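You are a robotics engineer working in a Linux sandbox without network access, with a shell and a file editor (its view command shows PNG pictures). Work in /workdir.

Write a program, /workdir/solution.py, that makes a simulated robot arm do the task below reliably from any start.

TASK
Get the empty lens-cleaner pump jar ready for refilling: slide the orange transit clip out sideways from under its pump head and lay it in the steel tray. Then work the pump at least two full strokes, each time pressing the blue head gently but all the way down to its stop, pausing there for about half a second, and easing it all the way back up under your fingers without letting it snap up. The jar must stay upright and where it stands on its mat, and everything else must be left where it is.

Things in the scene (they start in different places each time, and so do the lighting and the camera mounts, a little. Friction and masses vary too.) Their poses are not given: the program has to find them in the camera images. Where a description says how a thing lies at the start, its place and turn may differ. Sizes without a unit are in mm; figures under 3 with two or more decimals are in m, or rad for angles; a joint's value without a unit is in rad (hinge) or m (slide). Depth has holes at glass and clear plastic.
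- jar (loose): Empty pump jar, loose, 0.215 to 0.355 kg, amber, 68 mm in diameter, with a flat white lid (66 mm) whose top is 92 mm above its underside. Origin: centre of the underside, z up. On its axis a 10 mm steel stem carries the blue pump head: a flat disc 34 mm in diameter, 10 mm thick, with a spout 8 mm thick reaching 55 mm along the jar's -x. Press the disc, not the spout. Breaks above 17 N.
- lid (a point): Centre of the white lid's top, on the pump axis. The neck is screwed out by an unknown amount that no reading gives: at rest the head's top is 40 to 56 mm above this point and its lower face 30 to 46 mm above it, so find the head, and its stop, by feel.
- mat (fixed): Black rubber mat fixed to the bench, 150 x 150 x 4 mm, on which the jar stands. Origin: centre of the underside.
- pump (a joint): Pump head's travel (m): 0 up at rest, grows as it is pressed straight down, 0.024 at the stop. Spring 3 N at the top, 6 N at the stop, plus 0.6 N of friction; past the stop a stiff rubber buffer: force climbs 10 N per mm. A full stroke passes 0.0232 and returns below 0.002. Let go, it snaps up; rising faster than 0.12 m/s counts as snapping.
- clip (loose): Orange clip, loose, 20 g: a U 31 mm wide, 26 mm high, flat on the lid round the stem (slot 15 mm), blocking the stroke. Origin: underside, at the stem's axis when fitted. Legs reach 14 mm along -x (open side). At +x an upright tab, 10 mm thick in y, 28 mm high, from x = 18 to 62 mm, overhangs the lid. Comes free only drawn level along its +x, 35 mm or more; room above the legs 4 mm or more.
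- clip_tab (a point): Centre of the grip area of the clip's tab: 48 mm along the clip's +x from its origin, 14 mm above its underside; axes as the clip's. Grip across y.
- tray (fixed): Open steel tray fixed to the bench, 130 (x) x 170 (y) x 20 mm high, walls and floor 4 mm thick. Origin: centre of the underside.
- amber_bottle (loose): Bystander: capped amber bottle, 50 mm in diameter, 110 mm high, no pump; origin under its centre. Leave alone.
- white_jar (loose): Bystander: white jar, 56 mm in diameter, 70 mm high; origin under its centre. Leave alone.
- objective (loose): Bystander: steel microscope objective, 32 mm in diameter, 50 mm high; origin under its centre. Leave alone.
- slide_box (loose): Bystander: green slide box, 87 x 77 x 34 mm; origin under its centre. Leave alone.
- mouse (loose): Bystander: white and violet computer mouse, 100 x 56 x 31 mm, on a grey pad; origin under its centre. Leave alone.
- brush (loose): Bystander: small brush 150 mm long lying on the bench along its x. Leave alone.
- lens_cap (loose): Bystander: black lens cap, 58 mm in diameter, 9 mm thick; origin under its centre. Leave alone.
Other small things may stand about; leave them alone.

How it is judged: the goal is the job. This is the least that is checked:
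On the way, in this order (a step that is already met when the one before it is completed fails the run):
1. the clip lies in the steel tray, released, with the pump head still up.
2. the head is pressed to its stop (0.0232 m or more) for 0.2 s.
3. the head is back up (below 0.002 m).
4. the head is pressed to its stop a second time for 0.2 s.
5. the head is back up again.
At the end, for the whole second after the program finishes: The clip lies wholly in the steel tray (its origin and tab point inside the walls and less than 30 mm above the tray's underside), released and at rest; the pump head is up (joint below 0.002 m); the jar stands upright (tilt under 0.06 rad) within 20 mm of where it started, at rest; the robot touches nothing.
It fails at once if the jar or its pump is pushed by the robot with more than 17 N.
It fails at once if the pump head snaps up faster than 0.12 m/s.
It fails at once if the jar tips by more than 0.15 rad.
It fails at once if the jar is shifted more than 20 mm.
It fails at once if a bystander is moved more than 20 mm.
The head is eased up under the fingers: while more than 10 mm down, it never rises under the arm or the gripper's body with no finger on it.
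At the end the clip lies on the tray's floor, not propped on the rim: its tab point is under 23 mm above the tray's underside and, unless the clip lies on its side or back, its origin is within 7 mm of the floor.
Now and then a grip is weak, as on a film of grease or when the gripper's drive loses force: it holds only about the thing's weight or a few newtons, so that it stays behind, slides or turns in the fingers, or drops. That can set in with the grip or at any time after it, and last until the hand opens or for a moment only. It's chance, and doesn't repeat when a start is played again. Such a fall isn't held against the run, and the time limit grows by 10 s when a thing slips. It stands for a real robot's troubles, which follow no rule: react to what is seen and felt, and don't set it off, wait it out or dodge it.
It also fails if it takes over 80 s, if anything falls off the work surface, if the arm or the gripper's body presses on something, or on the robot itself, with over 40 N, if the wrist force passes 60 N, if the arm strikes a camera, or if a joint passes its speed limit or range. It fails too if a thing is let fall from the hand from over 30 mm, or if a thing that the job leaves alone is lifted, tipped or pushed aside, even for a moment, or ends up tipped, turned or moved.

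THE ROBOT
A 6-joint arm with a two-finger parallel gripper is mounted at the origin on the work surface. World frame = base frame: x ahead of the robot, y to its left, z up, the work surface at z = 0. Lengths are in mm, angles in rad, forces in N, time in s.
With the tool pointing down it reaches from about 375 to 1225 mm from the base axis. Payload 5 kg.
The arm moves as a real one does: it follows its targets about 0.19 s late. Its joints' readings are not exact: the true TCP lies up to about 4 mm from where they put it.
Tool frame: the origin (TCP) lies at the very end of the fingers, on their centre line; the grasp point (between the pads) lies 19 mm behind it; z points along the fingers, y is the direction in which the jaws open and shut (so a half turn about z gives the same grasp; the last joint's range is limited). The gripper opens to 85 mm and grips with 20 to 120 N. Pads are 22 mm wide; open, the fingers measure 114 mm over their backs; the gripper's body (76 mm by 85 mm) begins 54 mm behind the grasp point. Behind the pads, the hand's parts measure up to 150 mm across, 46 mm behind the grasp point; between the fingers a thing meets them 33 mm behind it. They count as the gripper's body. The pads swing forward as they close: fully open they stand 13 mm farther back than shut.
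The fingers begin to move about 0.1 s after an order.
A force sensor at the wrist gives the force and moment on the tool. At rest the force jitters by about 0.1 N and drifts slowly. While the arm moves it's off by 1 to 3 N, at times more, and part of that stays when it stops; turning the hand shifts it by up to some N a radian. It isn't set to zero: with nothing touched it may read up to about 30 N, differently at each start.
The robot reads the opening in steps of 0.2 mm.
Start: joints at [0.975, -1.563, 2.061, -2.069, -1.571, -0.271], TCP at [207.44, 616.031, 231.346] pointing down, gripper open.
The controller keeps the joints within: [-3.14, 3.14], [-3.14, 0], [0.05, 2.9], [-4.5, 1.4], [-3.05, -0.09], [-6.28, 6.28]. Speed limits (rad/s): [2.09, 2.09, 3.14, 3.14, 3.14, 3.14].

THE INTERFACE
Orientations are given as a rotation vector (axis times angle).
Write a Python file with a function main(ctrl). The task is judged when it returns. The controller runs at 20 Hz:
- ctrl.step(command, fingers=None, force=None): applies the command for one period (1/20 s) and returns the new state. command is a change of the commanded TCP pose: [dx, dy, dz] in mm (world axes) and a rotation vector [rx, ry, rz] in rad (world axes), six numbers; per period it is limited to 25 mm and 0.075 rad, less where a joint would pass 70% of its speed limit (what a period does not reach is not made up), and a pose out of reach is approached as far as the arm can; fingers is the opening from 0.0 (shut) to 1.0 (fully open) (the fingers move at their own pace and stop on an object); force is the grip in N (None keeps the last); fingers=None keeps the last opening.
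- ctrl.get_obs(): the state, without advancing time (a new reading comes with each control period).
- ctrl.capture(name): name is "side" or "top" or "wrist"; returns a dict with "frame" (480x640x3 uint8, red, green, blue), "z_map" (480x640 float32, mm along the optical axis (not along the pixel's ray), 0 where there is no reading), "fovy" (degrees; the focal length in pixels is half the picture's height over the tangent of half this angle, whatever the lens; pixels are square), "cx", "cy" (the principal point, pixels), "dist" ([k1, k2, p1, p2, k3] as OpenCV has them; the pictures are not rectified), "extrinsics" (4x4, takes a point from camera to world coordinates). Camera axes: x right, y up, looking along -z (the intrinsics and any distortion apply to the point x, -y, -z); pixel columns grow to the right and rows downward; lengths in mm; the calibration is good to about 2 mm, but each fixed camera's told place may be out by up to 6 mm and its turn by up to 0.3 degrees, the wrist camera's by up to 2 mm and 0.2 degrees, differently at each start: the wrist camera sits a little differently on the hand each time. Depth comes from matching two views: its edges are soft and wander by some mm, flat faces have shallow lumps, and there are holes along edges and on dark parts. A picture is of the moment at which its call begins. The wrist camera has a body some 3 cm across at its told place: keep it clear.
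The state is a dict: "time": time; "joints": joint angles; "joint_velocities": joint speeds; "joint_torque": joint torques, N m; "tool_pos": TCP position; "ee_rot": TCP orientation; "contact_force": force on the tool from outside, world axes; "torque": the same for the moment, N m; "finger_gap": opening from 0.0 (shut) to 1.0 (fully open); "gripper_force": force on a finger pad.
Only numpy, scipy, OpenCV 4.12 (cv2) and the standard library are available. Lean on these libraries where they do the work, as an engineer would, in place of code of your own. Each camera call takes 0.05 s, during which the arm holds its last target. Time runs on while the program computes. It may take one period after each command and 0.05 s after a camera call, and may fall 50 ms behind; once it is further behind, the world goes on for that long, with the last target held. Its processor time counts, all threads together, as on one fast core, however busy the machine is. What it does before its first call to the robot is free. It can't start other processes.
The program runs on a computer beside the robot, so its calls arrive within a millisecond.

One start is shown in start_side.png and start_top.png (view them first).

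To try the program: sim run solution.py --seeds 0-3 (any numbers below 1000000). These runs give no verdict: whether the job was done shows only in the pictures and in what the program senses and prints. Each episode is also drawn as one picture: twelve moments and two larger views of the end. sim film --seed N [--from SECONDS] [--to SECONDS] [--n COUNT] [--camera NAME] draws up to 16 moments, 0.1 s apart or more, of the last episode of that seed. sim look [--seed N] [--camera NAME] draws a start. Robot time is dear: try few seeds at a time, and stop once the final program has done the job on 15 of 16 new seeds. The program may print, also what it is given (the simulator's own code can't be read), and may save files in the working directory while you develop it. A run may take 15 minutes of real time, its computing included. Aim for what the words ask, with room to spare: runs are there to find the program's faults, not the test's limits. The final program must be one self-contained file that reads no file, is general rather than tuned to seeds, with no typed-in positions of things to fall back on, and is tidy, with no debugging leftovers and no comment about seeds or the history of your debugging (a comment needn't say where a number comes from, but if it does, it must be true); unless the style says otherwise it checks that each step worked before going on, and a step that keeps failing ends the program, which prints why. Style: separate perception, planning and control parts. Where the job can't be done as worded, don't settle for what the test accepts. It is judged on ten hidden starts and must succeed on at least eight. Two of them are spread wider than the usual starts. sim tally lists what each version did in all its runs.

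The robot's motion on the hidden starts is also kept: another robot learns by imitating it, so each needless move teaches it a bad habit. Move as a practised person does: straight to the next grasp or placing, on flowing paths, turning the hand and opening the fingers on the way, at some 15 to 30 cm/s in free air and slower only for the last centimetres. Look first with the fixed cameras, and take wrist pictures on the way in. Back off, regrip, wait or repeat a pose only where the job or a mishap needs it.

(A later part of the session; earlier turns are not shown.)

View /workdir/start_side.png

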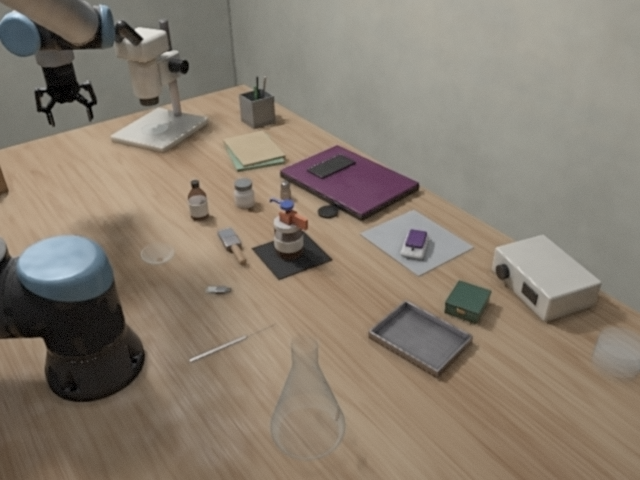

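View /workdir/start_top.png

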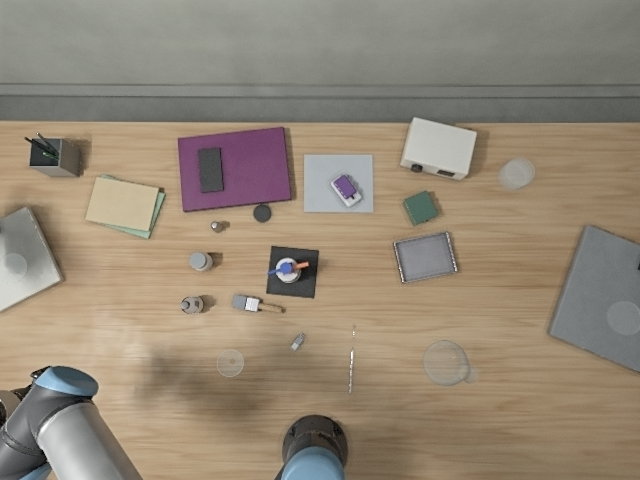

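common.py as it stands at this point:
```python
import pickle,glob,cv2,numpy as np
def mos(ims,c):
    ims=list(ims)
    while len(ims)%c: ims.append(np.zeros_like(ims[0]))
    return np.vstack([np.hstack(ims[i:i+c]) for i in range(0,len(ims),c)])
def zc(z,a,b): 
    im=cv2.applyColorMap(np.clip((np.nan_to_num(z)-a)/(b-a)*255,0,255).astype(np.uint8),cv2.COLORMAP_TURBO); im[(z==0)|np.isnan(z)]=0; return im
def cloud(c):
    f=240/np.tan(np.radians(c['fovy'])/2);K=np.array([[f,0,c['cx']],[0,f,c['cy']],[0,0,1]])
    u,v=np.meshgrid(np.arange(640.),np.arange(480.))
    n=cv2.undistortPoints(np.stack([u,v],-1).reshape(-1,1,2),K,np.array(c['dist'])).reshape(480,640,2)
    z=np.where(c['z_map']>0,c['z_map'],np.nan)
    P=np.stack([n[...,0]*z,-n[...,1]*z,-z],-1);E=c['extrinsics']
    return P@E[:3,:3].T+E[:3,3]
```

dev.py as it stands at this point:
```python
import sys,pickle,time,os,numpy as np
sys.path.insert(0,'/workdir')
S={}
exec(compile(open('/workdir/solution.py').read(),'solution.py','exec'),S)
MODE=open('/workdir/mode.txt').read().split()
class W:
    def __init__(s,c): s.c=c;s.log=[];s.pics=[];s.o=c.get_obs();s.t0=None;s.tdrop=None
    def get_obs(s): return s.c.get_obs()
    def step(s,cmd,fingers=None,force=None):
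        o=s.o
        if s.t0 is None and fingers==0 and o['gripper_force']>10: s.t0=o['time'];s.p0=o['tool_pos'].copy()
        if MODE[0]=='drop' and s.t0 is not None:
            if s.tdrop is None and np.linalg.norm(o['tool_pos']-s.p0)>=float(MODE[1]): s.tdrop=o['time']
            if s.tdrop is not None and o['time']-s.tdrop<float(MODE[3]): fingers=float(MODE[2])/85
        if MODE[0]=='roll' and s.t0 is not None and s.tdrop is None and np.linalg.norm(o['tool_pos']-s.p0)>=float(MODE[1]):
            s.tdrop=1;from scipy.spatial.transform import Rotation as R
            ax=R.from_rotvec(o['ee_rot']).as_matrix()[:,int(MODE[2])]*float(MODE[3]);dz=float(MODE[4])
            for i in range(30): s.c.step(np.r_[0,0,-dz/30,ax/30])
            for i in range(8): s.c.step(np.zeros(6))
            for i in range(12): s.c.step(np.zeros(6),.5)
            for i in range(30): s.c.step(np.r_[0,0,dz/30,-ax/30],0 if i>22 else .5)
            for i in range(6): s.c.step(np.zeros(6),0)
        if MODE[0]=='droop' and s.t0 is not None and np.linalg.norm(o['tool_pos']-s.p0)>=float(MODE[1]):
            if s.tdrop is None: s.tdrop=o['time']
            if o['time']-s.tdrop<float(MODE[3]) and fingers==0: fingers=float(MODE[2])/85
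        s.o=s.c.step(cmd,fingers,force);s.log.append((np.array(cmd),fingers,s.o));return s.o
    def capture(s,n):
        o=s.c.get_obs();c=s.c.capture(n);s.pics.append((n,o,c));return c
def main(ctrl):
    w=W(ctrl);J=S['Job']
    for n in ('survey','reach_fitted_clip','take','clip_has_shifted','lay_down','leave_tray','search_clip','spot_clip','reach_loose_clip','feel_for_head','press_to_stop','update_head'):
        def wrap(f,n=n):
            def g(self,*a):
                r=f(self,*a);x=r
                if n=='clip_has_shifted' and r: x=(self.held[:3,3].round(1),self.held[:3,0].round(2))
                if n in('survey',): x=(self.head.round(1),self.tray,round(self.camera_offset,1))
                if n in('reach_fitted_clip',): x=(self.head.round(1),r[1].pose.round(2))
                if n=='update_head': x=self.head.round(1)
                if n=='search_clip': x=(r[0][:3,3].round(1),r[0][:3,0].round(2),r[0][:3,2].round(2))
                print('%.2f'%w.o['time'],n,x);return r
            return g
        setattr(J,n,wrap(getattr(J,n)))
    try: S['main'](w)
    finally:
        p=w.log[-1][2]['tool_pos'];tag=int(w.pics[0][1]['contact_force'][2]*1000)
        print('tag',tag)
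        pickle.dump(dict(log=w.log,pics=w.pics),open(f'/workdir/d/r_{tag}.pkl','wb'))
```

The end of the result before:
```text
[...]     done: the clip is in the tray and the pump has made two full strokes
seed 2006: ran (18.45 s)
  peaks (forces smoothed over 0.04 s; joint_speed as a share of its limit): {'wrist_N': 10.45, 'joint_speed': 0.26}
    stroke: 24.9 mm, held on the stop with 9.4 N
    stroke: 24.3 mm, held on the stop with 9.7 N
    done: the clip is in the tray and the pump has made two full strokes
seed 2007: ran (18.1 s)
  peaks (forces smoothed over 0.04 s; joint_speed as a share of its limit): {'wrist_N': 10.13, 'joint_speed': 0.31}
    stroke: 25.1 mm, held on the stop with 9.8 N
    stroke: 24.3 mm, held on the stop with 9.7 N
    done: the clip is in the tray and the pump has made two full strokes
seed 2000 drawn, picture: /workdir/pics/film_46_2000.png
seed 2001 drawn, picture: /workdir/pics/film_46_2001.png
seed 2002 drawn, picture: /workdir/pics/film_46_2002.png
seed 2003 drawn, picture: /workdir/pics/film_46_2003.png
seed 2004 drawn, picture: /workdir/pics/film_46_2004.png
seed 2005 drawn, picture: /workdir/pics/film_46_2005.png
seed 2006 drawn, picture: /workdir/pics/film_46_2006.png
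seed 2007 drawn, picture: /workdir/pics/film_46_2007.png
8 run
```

```bash
cd /workdir; python3 - <<'E'
s=open('dev.py').read()
s=s.replace("        s.o=s.c.step(cmd,fingers,force);","""        fake=False
        if MODE[0]=='grease' and s.t0 is not None and s.tdrop is None:
            d=np.linalg.norm(o['tool_pos']-s.p0)
            if d>32: s.tdrop=1
            elif d>=float(MODE[1]): fingers=13/85;fake=True
        if fake:
            s.o=dict(s.c.step(cmd,fingers,force),gripper_force=34.,finger_gap=9.2/85);s.log.append((np.array(cmd),fingers,s.o));return s.o
        s.o=s.c.step(cmd,fingers,force);""")
open('dev.py','w').write(s)
E
r(){ echo "== $1"; echo $1 > mode.txt; sim run dev.py --seeds $2 | grep -v -e '^  printed' -e ' run$' -e survey| cut -c1-170; }
r "droop 45 9.95 0.9" 17; r "grease 1.0" 18;  r "grease 8" 5
python3 - <<'E'
from common import *
ims=[cv2.imread(f'pics/film_46_{s}.png')[675:] for s in range(2000,2008)]
cv2.imwrite('b.png',mos([cv2.resize(i,None,fx=.8,fy=.8) for i in ims],2))
E
```

View /workdir/b.png

```text
== droop 45 9.95 0.9
seed 17: ran (18.6 s)
  peaks (forces smoothed over 0.04 s; joint_speed as a share of its limit): {'wrist_N': 10.7, 'joint_speed': 0.34}
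    4.40 reach_fitted_clip (array([457.9, -25.4, 149.3]), array([445.29, -71.68, 102.56,   1.31,   0.  ,   0.  ]))
    5.35 take True
    5.85 clip_has_shifted False
    the clip has moved in the fingers
    6.60 clip_has_shifted (array([53.6, -6.6, 45.9]), array([-0.91,  0.15, -0.39]))
    the clip has moved in the fingers
    6.90 clip_has_shifted (array([65.7, -9.4, 28.7]), array([-0.99,  0.16, -0.06]))
    the clip is not where it should be: looking for it
    8.90 update_head [457.9 -25.4 149.3]
    8.90 search_clip (array([ 543.9, -195.6,    5.4]), array([-0.08, -1.  , -0.01]), array([-0.01, -0.01,  1.  ]))
    9.95 update_head [457.1 -24.7 149.4]
    11.15 feel_for_head (np.float64(148.9848033723759), -1.878359280027318)
    stroke: 24.6 mm, held on the stop with 9.7 N
    12.80 press_to_stop 123.91187540099621
    stroke: 24.4 mm, held on the stop with 10.3 N
    15.65 press_to_stop 123.81255012084543
    done: the clip is in the tray and the pump has made two full strokes
    tag -2001
seed 17 drawn, picture: /workdir/pics/film_47_17.png
== grease 1.0
seed 18: ran (22.8 s)
  peaks (forces smoothed over 0.04 s; joint_speed as a share of its limit): {'wrist_N': 10.07, 'joint_speed': 0.32}
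    4.40 reach_fitted_clip (array([490.3, -20.8, 144.8]), array([463.66, -60.73, 102.37,   0.98,   0.  ,   0.  ]))
    5.35 take True
    the clip has moved in the fingers
    5.80 clip_has_shifted (array([88. , -0.7,  5.7]), array([-1.  ,  0.03,  0.01]))
    the clip is not where it should be: looking for it
    7.65 update_head [490.3 -20.8 144.8]
    7.65 search_clip (array([487.8, -24.7,  97.8]), array([-0.57, -0.82, -0.02]), array([ 0.  , -0.02,  1.  ]))
    9.45 reach_loose_clip Grasp(pose=array([460.65680582, -64.60623576, 101.88437332,   0.96940764,
             0.        ,   0.        ]), width=10.0, opening=42.0)
    10.40 take True
    10.85 clip_has_shifted False
    11.60 clip_has_shifted False
    11.70 clip_has_shifted False
    12.70 lay_down True
    13.25 leave_tray True
    14.25 update_head [489.5 -18.5 145.1]
    15.45 feel_for_head (np.float64(144.63898686296275), 0.4939292221135839)
    stroke: 24.5 mm, held on the stop with 9.4 N
    17.05 press_to_stop 119.6920373601112
    stroke: 24.3 mm, held on the stop with 9.1 N
    19.85 press_to_stop 119.70143640384194
    done: the clip is in the tray and the pump has made two full strokes
    tag 321
seed 18 drawn, picture: /workdir/pics/film_48_18.png
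== grease 8
seed 5: ran (23.15 s)
  peaks (forces smoothed over 0.04 s; joint_speed as a share of its limit): {'wrist_N': 10.46, 'joint_speed': 0.27}
    4.10 reach_fitted_clip (array([564.7, 109.9, 136.6]), array([534.08,  72.96, 101.01,   0.88,   0.  ,   0.  ]))
    the grip is weak: gripping again
    5.85 take True
    the clip has moved in the fingers
    6.30 clip_has_shifted (array([75.3,  0.3,  3.7]), array([-0.98, -0.01,  0.18]))
    the clip is not where it should be: looking for it
    8.15 update_head [564.7 109.9 136.6]
    8.15 search_clip (array([550.4,  95.4,  98.6]), array([-0.5 , -0.84, -0.21]), array([-0.09, -0.19,  0.98]))
    9.90 reach_loose_clip Grasp(pose=array([525.08584162,  52.41225958,  93.33259921,   1.03374422,
             0.        ,   0.        ]), width=10.0, opening=42.0)
    10.80 take True
    11.15 clip_has_shifted False
    11.85 clip_has_shifted False
    11.95 clip_has_shifted False
    12.95 lay_down True
    13.50 leave_tray True
    14.60 update_head [564.2 110.2 136.5]
    15.60 feel_for_head (np.float64(138.18289681955935), -1.1986077825082728)
    stroke: 24.9 mm, held on the stop with 9.6 N
    17.35 press_to_stop 112.80711180705451
    stroke: 24.4 mm, held on the stop with 10.1 N
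    20.20 press_to_stop 112.70146189514578
    done: the clip is in the tray and the pump has made two full strokes
    tag -1031
seed 5 drawn, picture: /workdir/pics/film_49_5.png
```

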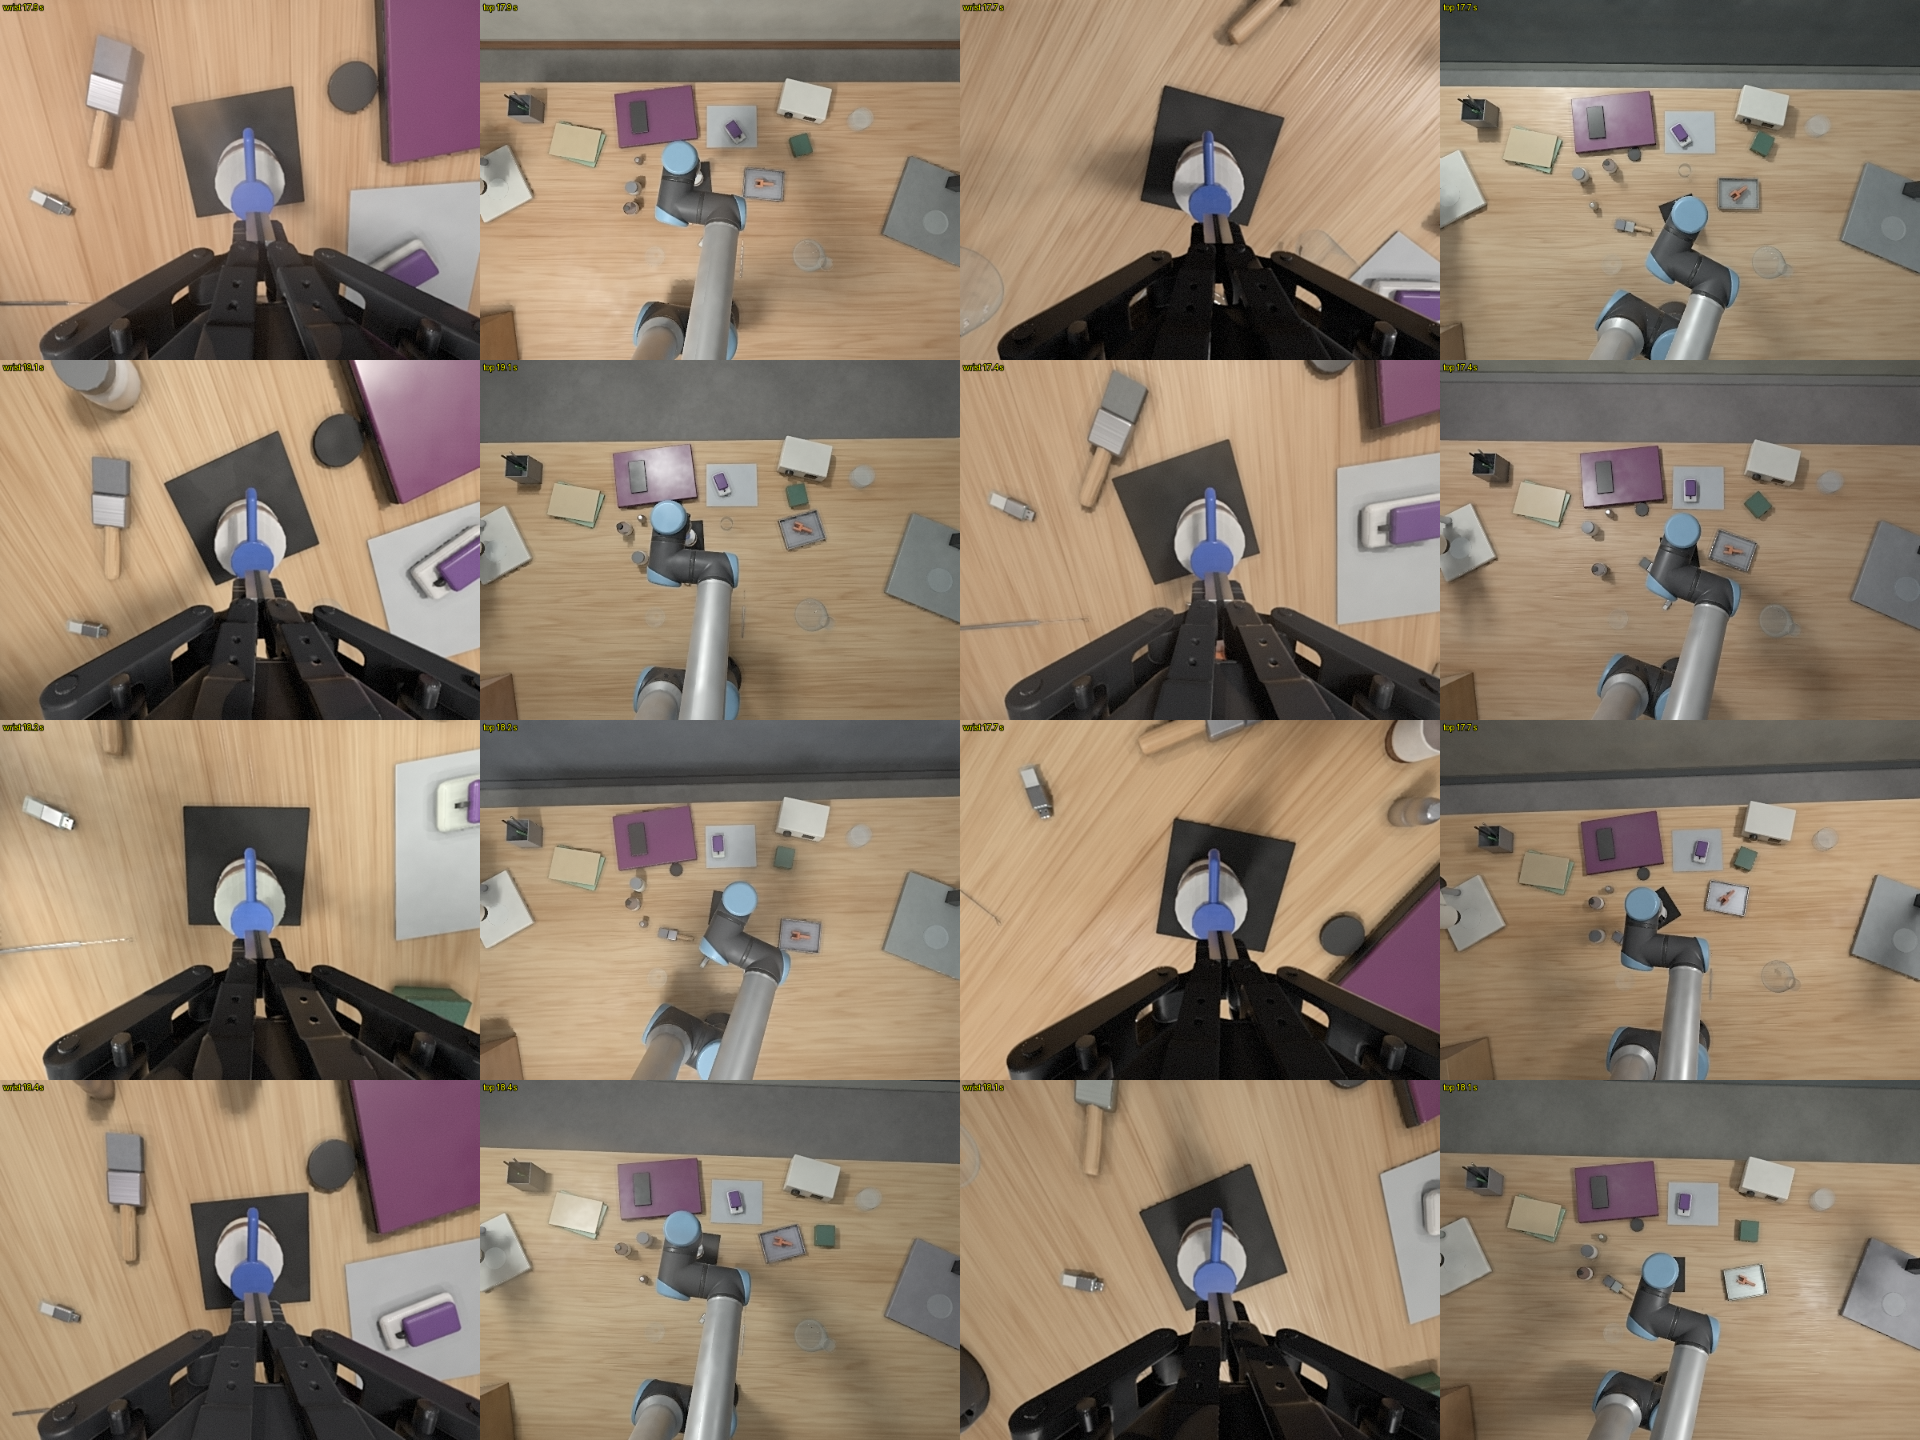

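```bash
cd /workdir; echo "droop 45 9.95 0.9" > mode.txt; sim run dev.py --seeds 11 | grep -v -e survey -e update| cut -c1-150; sim run solution.py --seeds 2008-2015 | grep -v -e '^  printed'; sim tally | tail -8
python3 - <<'E'
from common import *
ims=[cv2.imread(glob.glob(f'pics/film_*_{s}.png')[0])[675:] for s in range(2008,2016)]
cv2.imwrite('b.png',mos([cv2.resize(i,None,fx=.8,fy=.8) for i in ims],2))
E
```

View /workdir/b.png

```text
seed 11: ran (27.3 s)
  peaks (forces smoothed over 0.04 s; joint_speed as a share of its limit): {'wrist_N': 10.63, 'joint_speed': 0.55}
  printed:
    3.85 reach_fitted_clip (array([498.2, 132.3, 151.1]), array([461.88, 100.89, 101.27,   0.71,   0.  ,   0.  ]))
    the grip is weak: gripping again
    5.60 take True
    6.05 clip_has_shifted False
    the clip is not where it should be: looking for it
    8.30 search_clip (array([421.3,  33.2,  14.4]), array([-0.  , -0.01,  1.  ]), array([0.68, 0.74, 0.01]))
    10.95 reach_loose_clip Grasp(pose=array([430.67982609,  42.96949079,  49.56670395,   0.82631383,
             0.        ,   0.        ]), width=np.float64(10.0), opening=np.float64(34.0))
    11.70 take True
    12.00 clip_has_shifted False
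    12.70 clip_has_shifted False
    15.95 lay_down True
    16.55 leave_tray True
    18.90 feel_for_head (np.float64(152.76444202196717), -2.6187672366912866)
    stroke: 25.1 mm, held on the stop with 9.3 N
    20.65 press_to_stop 127.36972435401903
    stroke: 24.6 mm, held on the stop with 10.5 N
    24.00 press_to_stop 127.187224354019
    done: the clip is in the tray and the pump has made two full strokes
    tag -2684
seed 11 drawn, picture: /workdir/pics/film_50_11.png
1 run
seed 2008: ran (19.35 s)
  peaks (forces smoothed over 0.04 s; joint_speed as a share of its limit): {'wrist_N': 10.79, 'joint_speed': 0.26}
    stroke: 24.6 mm, held on the stop with 9.6 N
    stroke: 24.4 mm, held on the stop with 10.0 N
    done: the clip is in the tray and the pump has made two full strokes
seed 2009: ran (18.65 s)
  peaks (forces smoothed over 0.04 s; joint_speed as a share of its limit): {'wrist_N': 10.48, 'joint_speed': 0.3}
    the grip is weak: gripping again
    stroke: 24.7 mm, held on the stop with 9.3 N
    stroke: 24.4 mm, held on the stop with 10.0 N
    done: the clip is in the tray and the pump has made two full strokes
seed 2010: ran (18.05 s)
  peaks (forces smoothed over 0.04 s; joint_speed as a share of its limit): {'wrist_N': 10.67, 'joint_speed': 0.29}
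    stroke: 24.8 mm, held on the stop with 9.5 N
    stroke: 24.4 mm, held on the stop with 10.2 N
    done: the clip is in the tray and the pump has made two full strokes
seed 2011: ran (17.85 s)
  peaks (forces smoothed over 0.04 s; joint_speed as a share of its limit): {'wrist_N': 10.45, 'joint_speed': 0.28}
    stroke: 24.6 mm, held on the stop with 10.1 N
    stroke: 24.3 mm, held on the stop with 9.6 N
    done: the clip is in the tray and the pump has made two full strokes
seed 2012: ran (18.65 s)
  peaks (forces smoothed over 0.04 s; joint_speed as a share of its limit): {'wrist_N': 10.76, 'joint_speed': 0.35}
    stroke: 24.8 mm, held on the stop with 10.2 N
    stroke: 24.4 mm, held on the stop with 10.3 N
    done: the clip is in the tray and the pump has made two full strokes
seed 2013: ran (19.0 s)
  peaks (forces smoothed over 0.04 s; joint_speed as a share of its limit): {'wrist_N': 10.56, 'joint_speed': 0.39}
    stroke: 24.9 mm, held on the stop with 9.4 N
    stroke: 24.4 mm, held on the stop with 10.0 N
    done: the clip is in the tray and the pump has made two full strokes
seed 2014: ran (18.8 s)
  peaks (forces smoothed over 0.04 s; joint_speed as a share of its limit): {'wrist_N': 10.33, 'joint_speed': 0.25}
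    stroke: 24.7 mm, held on the stop with 9.4 N
    stroke: 24.3 mm, held on the stop with 9.6 N
    done: the clip is in the tray and the pump has made two full strokes
seed 2015: ran (19.0 s)
  peaks (forces smoothed over 0.04 s; joint_speed as a share of its limit): {'wrist_N': 10.78, 'joint_speed': 0.36}
    stroke: 24.9 mm, held on the stop with 9.3 N
    stroke: 24.4 mm, held on the stop with 10.2 N
    done: the clip is in the tray and the pump has made two full strokes
seed 2008 drawn, picture: /workdir/pics/film_58_2008.png
seed 2009 drawn, picture: /workdir/pics/film_58_2009.png
seed 2010 drawn, picture: /workdir/pics/film_58_2010.png
seed 2011 drawn, picture: /workdir/pics/film_58_2011.png
seed 2012 drawn, picture: /workdir/pics/film_58_2012.png
seed 2013 drawn, picture: /workdir/pics/film_58_2013.png
seed 2014 drawn, picture: /workdir/pics/film_58_2014.png
seed 2015 drawn, picture: /workdir/pics/film_58_2015.png
8 run
version 2, cap2.py: 3 runs, on seeds 0,5-6; peak wrist force 3 N, highest fall 0 mm, largest shift of a thing to be left alone 1 mm
version 3, dev.py: 3 runs, on seeds 0-2; peak wrist force 28 N, highest fall 0 mm, largest shift of a thing to be left alone 0 mm
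version 4, dev.py: 5 runs, on seeds 3-7; peak wrist force 18 N, highest fall 56 mm, largest shift of a thing to be left alone 0 mm
version 5, dev.py: 3 runs, on seeds 8-10; peak wrist force 34 N, highest fall 69 mm, largest shift of a thing to be left alone 0 mm
version 6, dev.py: 10 runs, on seeds 11-16,1001-1002; peak wrist force 38 N, highest fall 54 mm, largest shift of a thing to be left alone 0 mm
version 7, solution.py: 6 runs, on seeds 1000-1005; peak wrist force 27 N, highest fall 0 mm, largest shift of a thing to be left alone 0 mm
version 8, solution.py as it stands: 16 runs, on seeds 2000-2015; peak wrist force 11 N, highest fall 0 mm, largest shift of a thing to be left alone 0 mm
version 9, dev.py: 4 runs, on seeds 5,11,17-18; peak wrist force 11 N, highest fall 35 mm, largest shift of a thing to be left alone 0 mm
```

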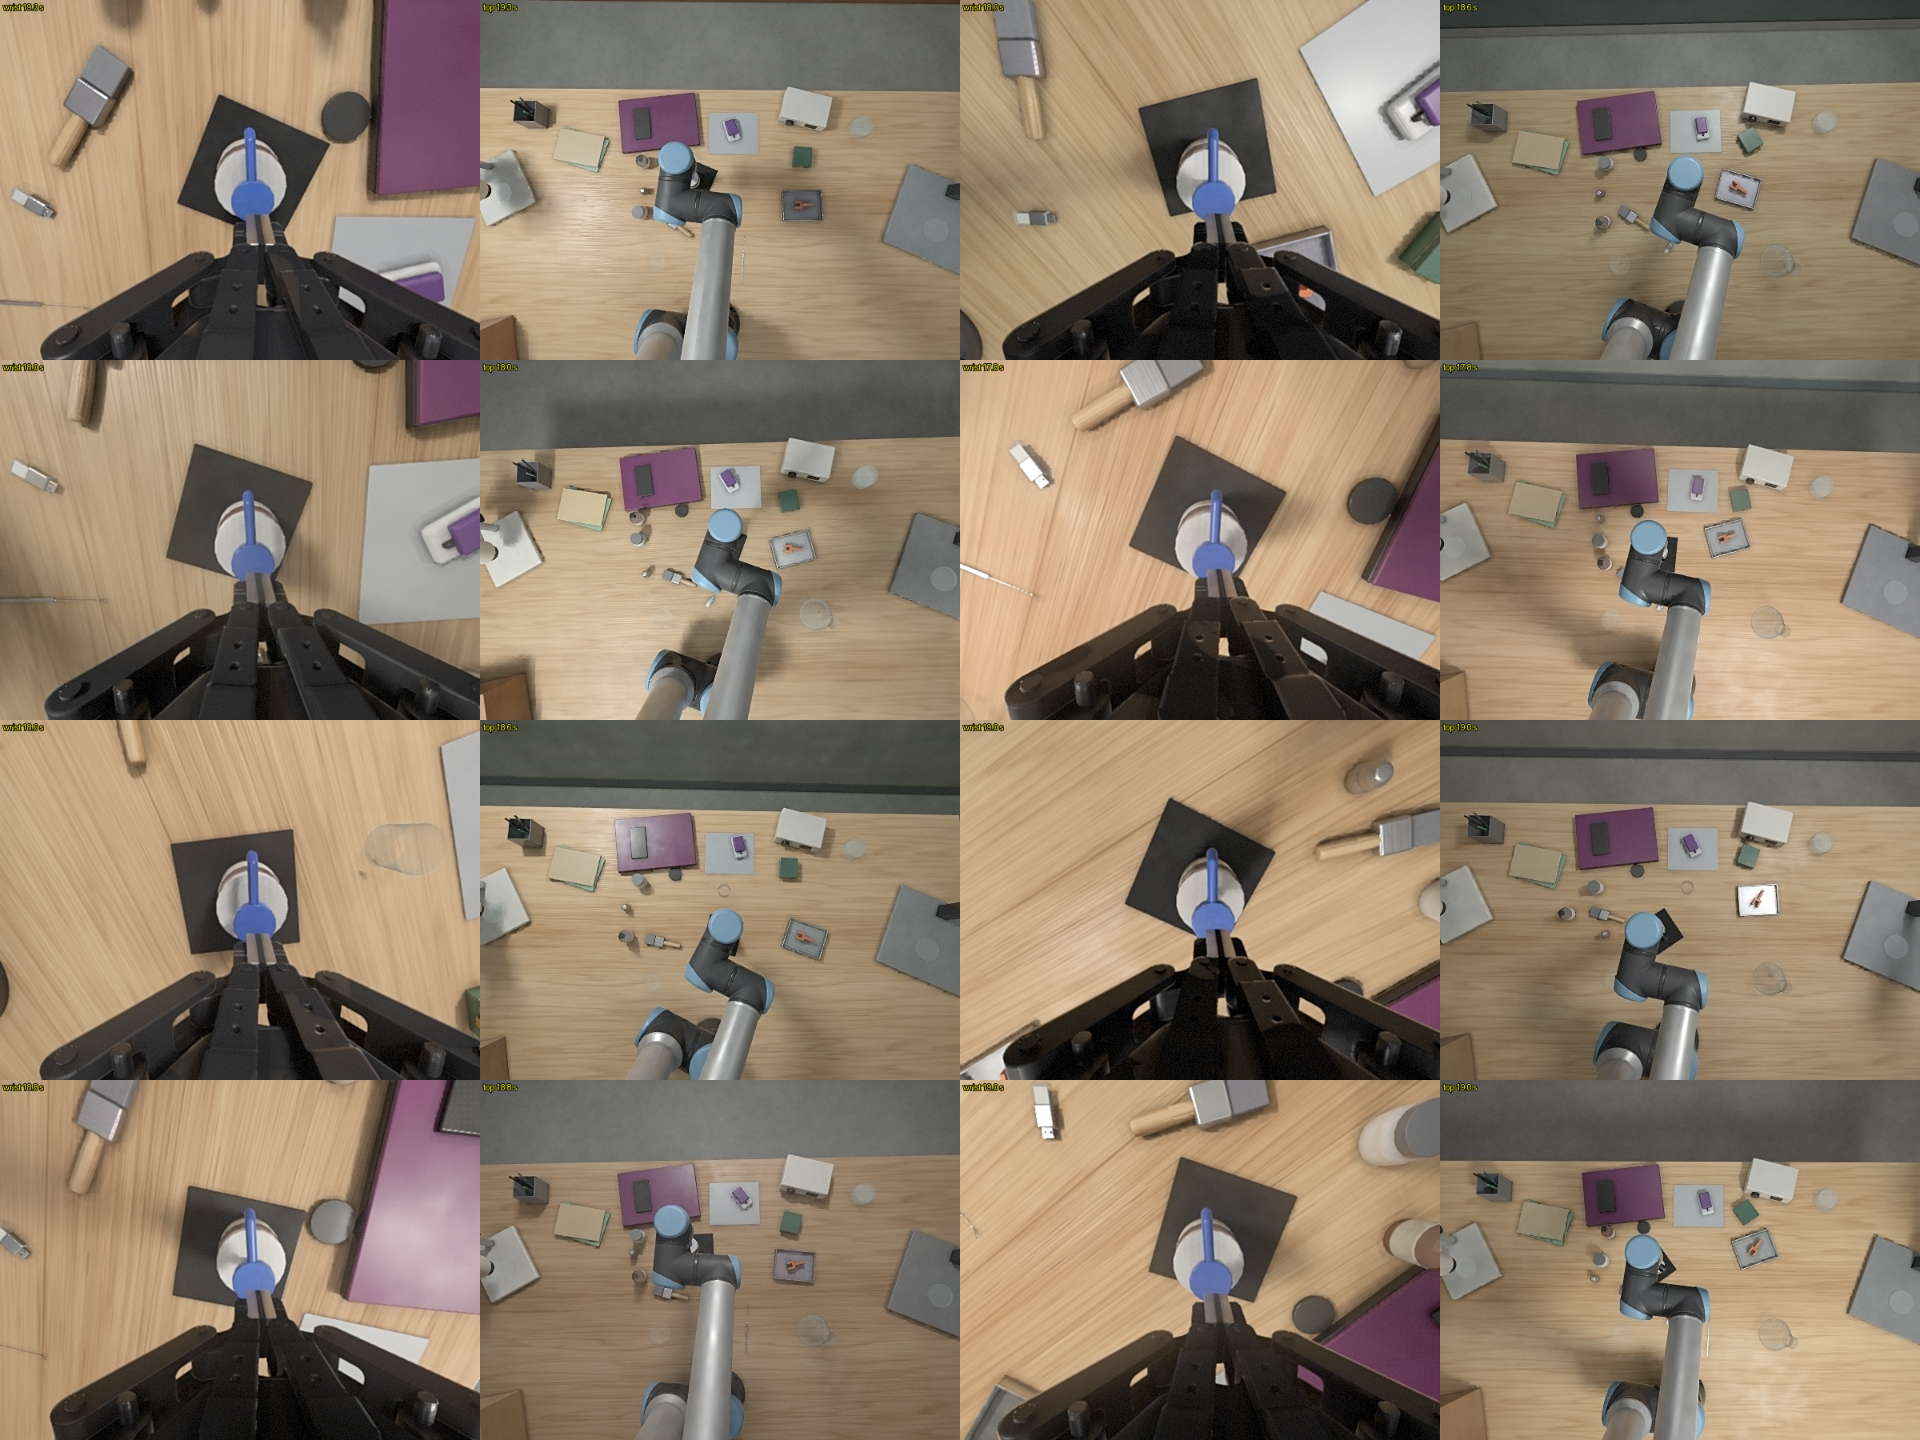

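```bash
cd /workdir; grep -n -i -e seed -e 'open(' -e debug -e pickle solution.py; python3 - <<'E'
import re
s=open('solution.py').read()
print('unused:',[n for n in set(re.findall(r'def (\w+)',s)+re.findall(r'^\s*([A-Z_]{3,}) =',s,re.M)) if len(re.findall(r'\b'+n+r'\b',s))<2], len(s.splitlines()))
E
rm -rf d __pycache__ a.png b.png w.png top.png side.png cap.py cap2.py cap.log cl.py common.py dev.py gf.py ih.py lg.py mode.txt off.py off2.py pk.py pv.py v.py; ls; sim tally | grep stands
```

```text
unused: ['main'] 1047
pics
solution.py
start_side.png
start_top.png
version 8, solution.py as it stands: 16 runs, on seeds 2000-2015; peak wrist force 11 N, highest fall 0 mm, largest shift of a thing to be left alone 0 mm
```

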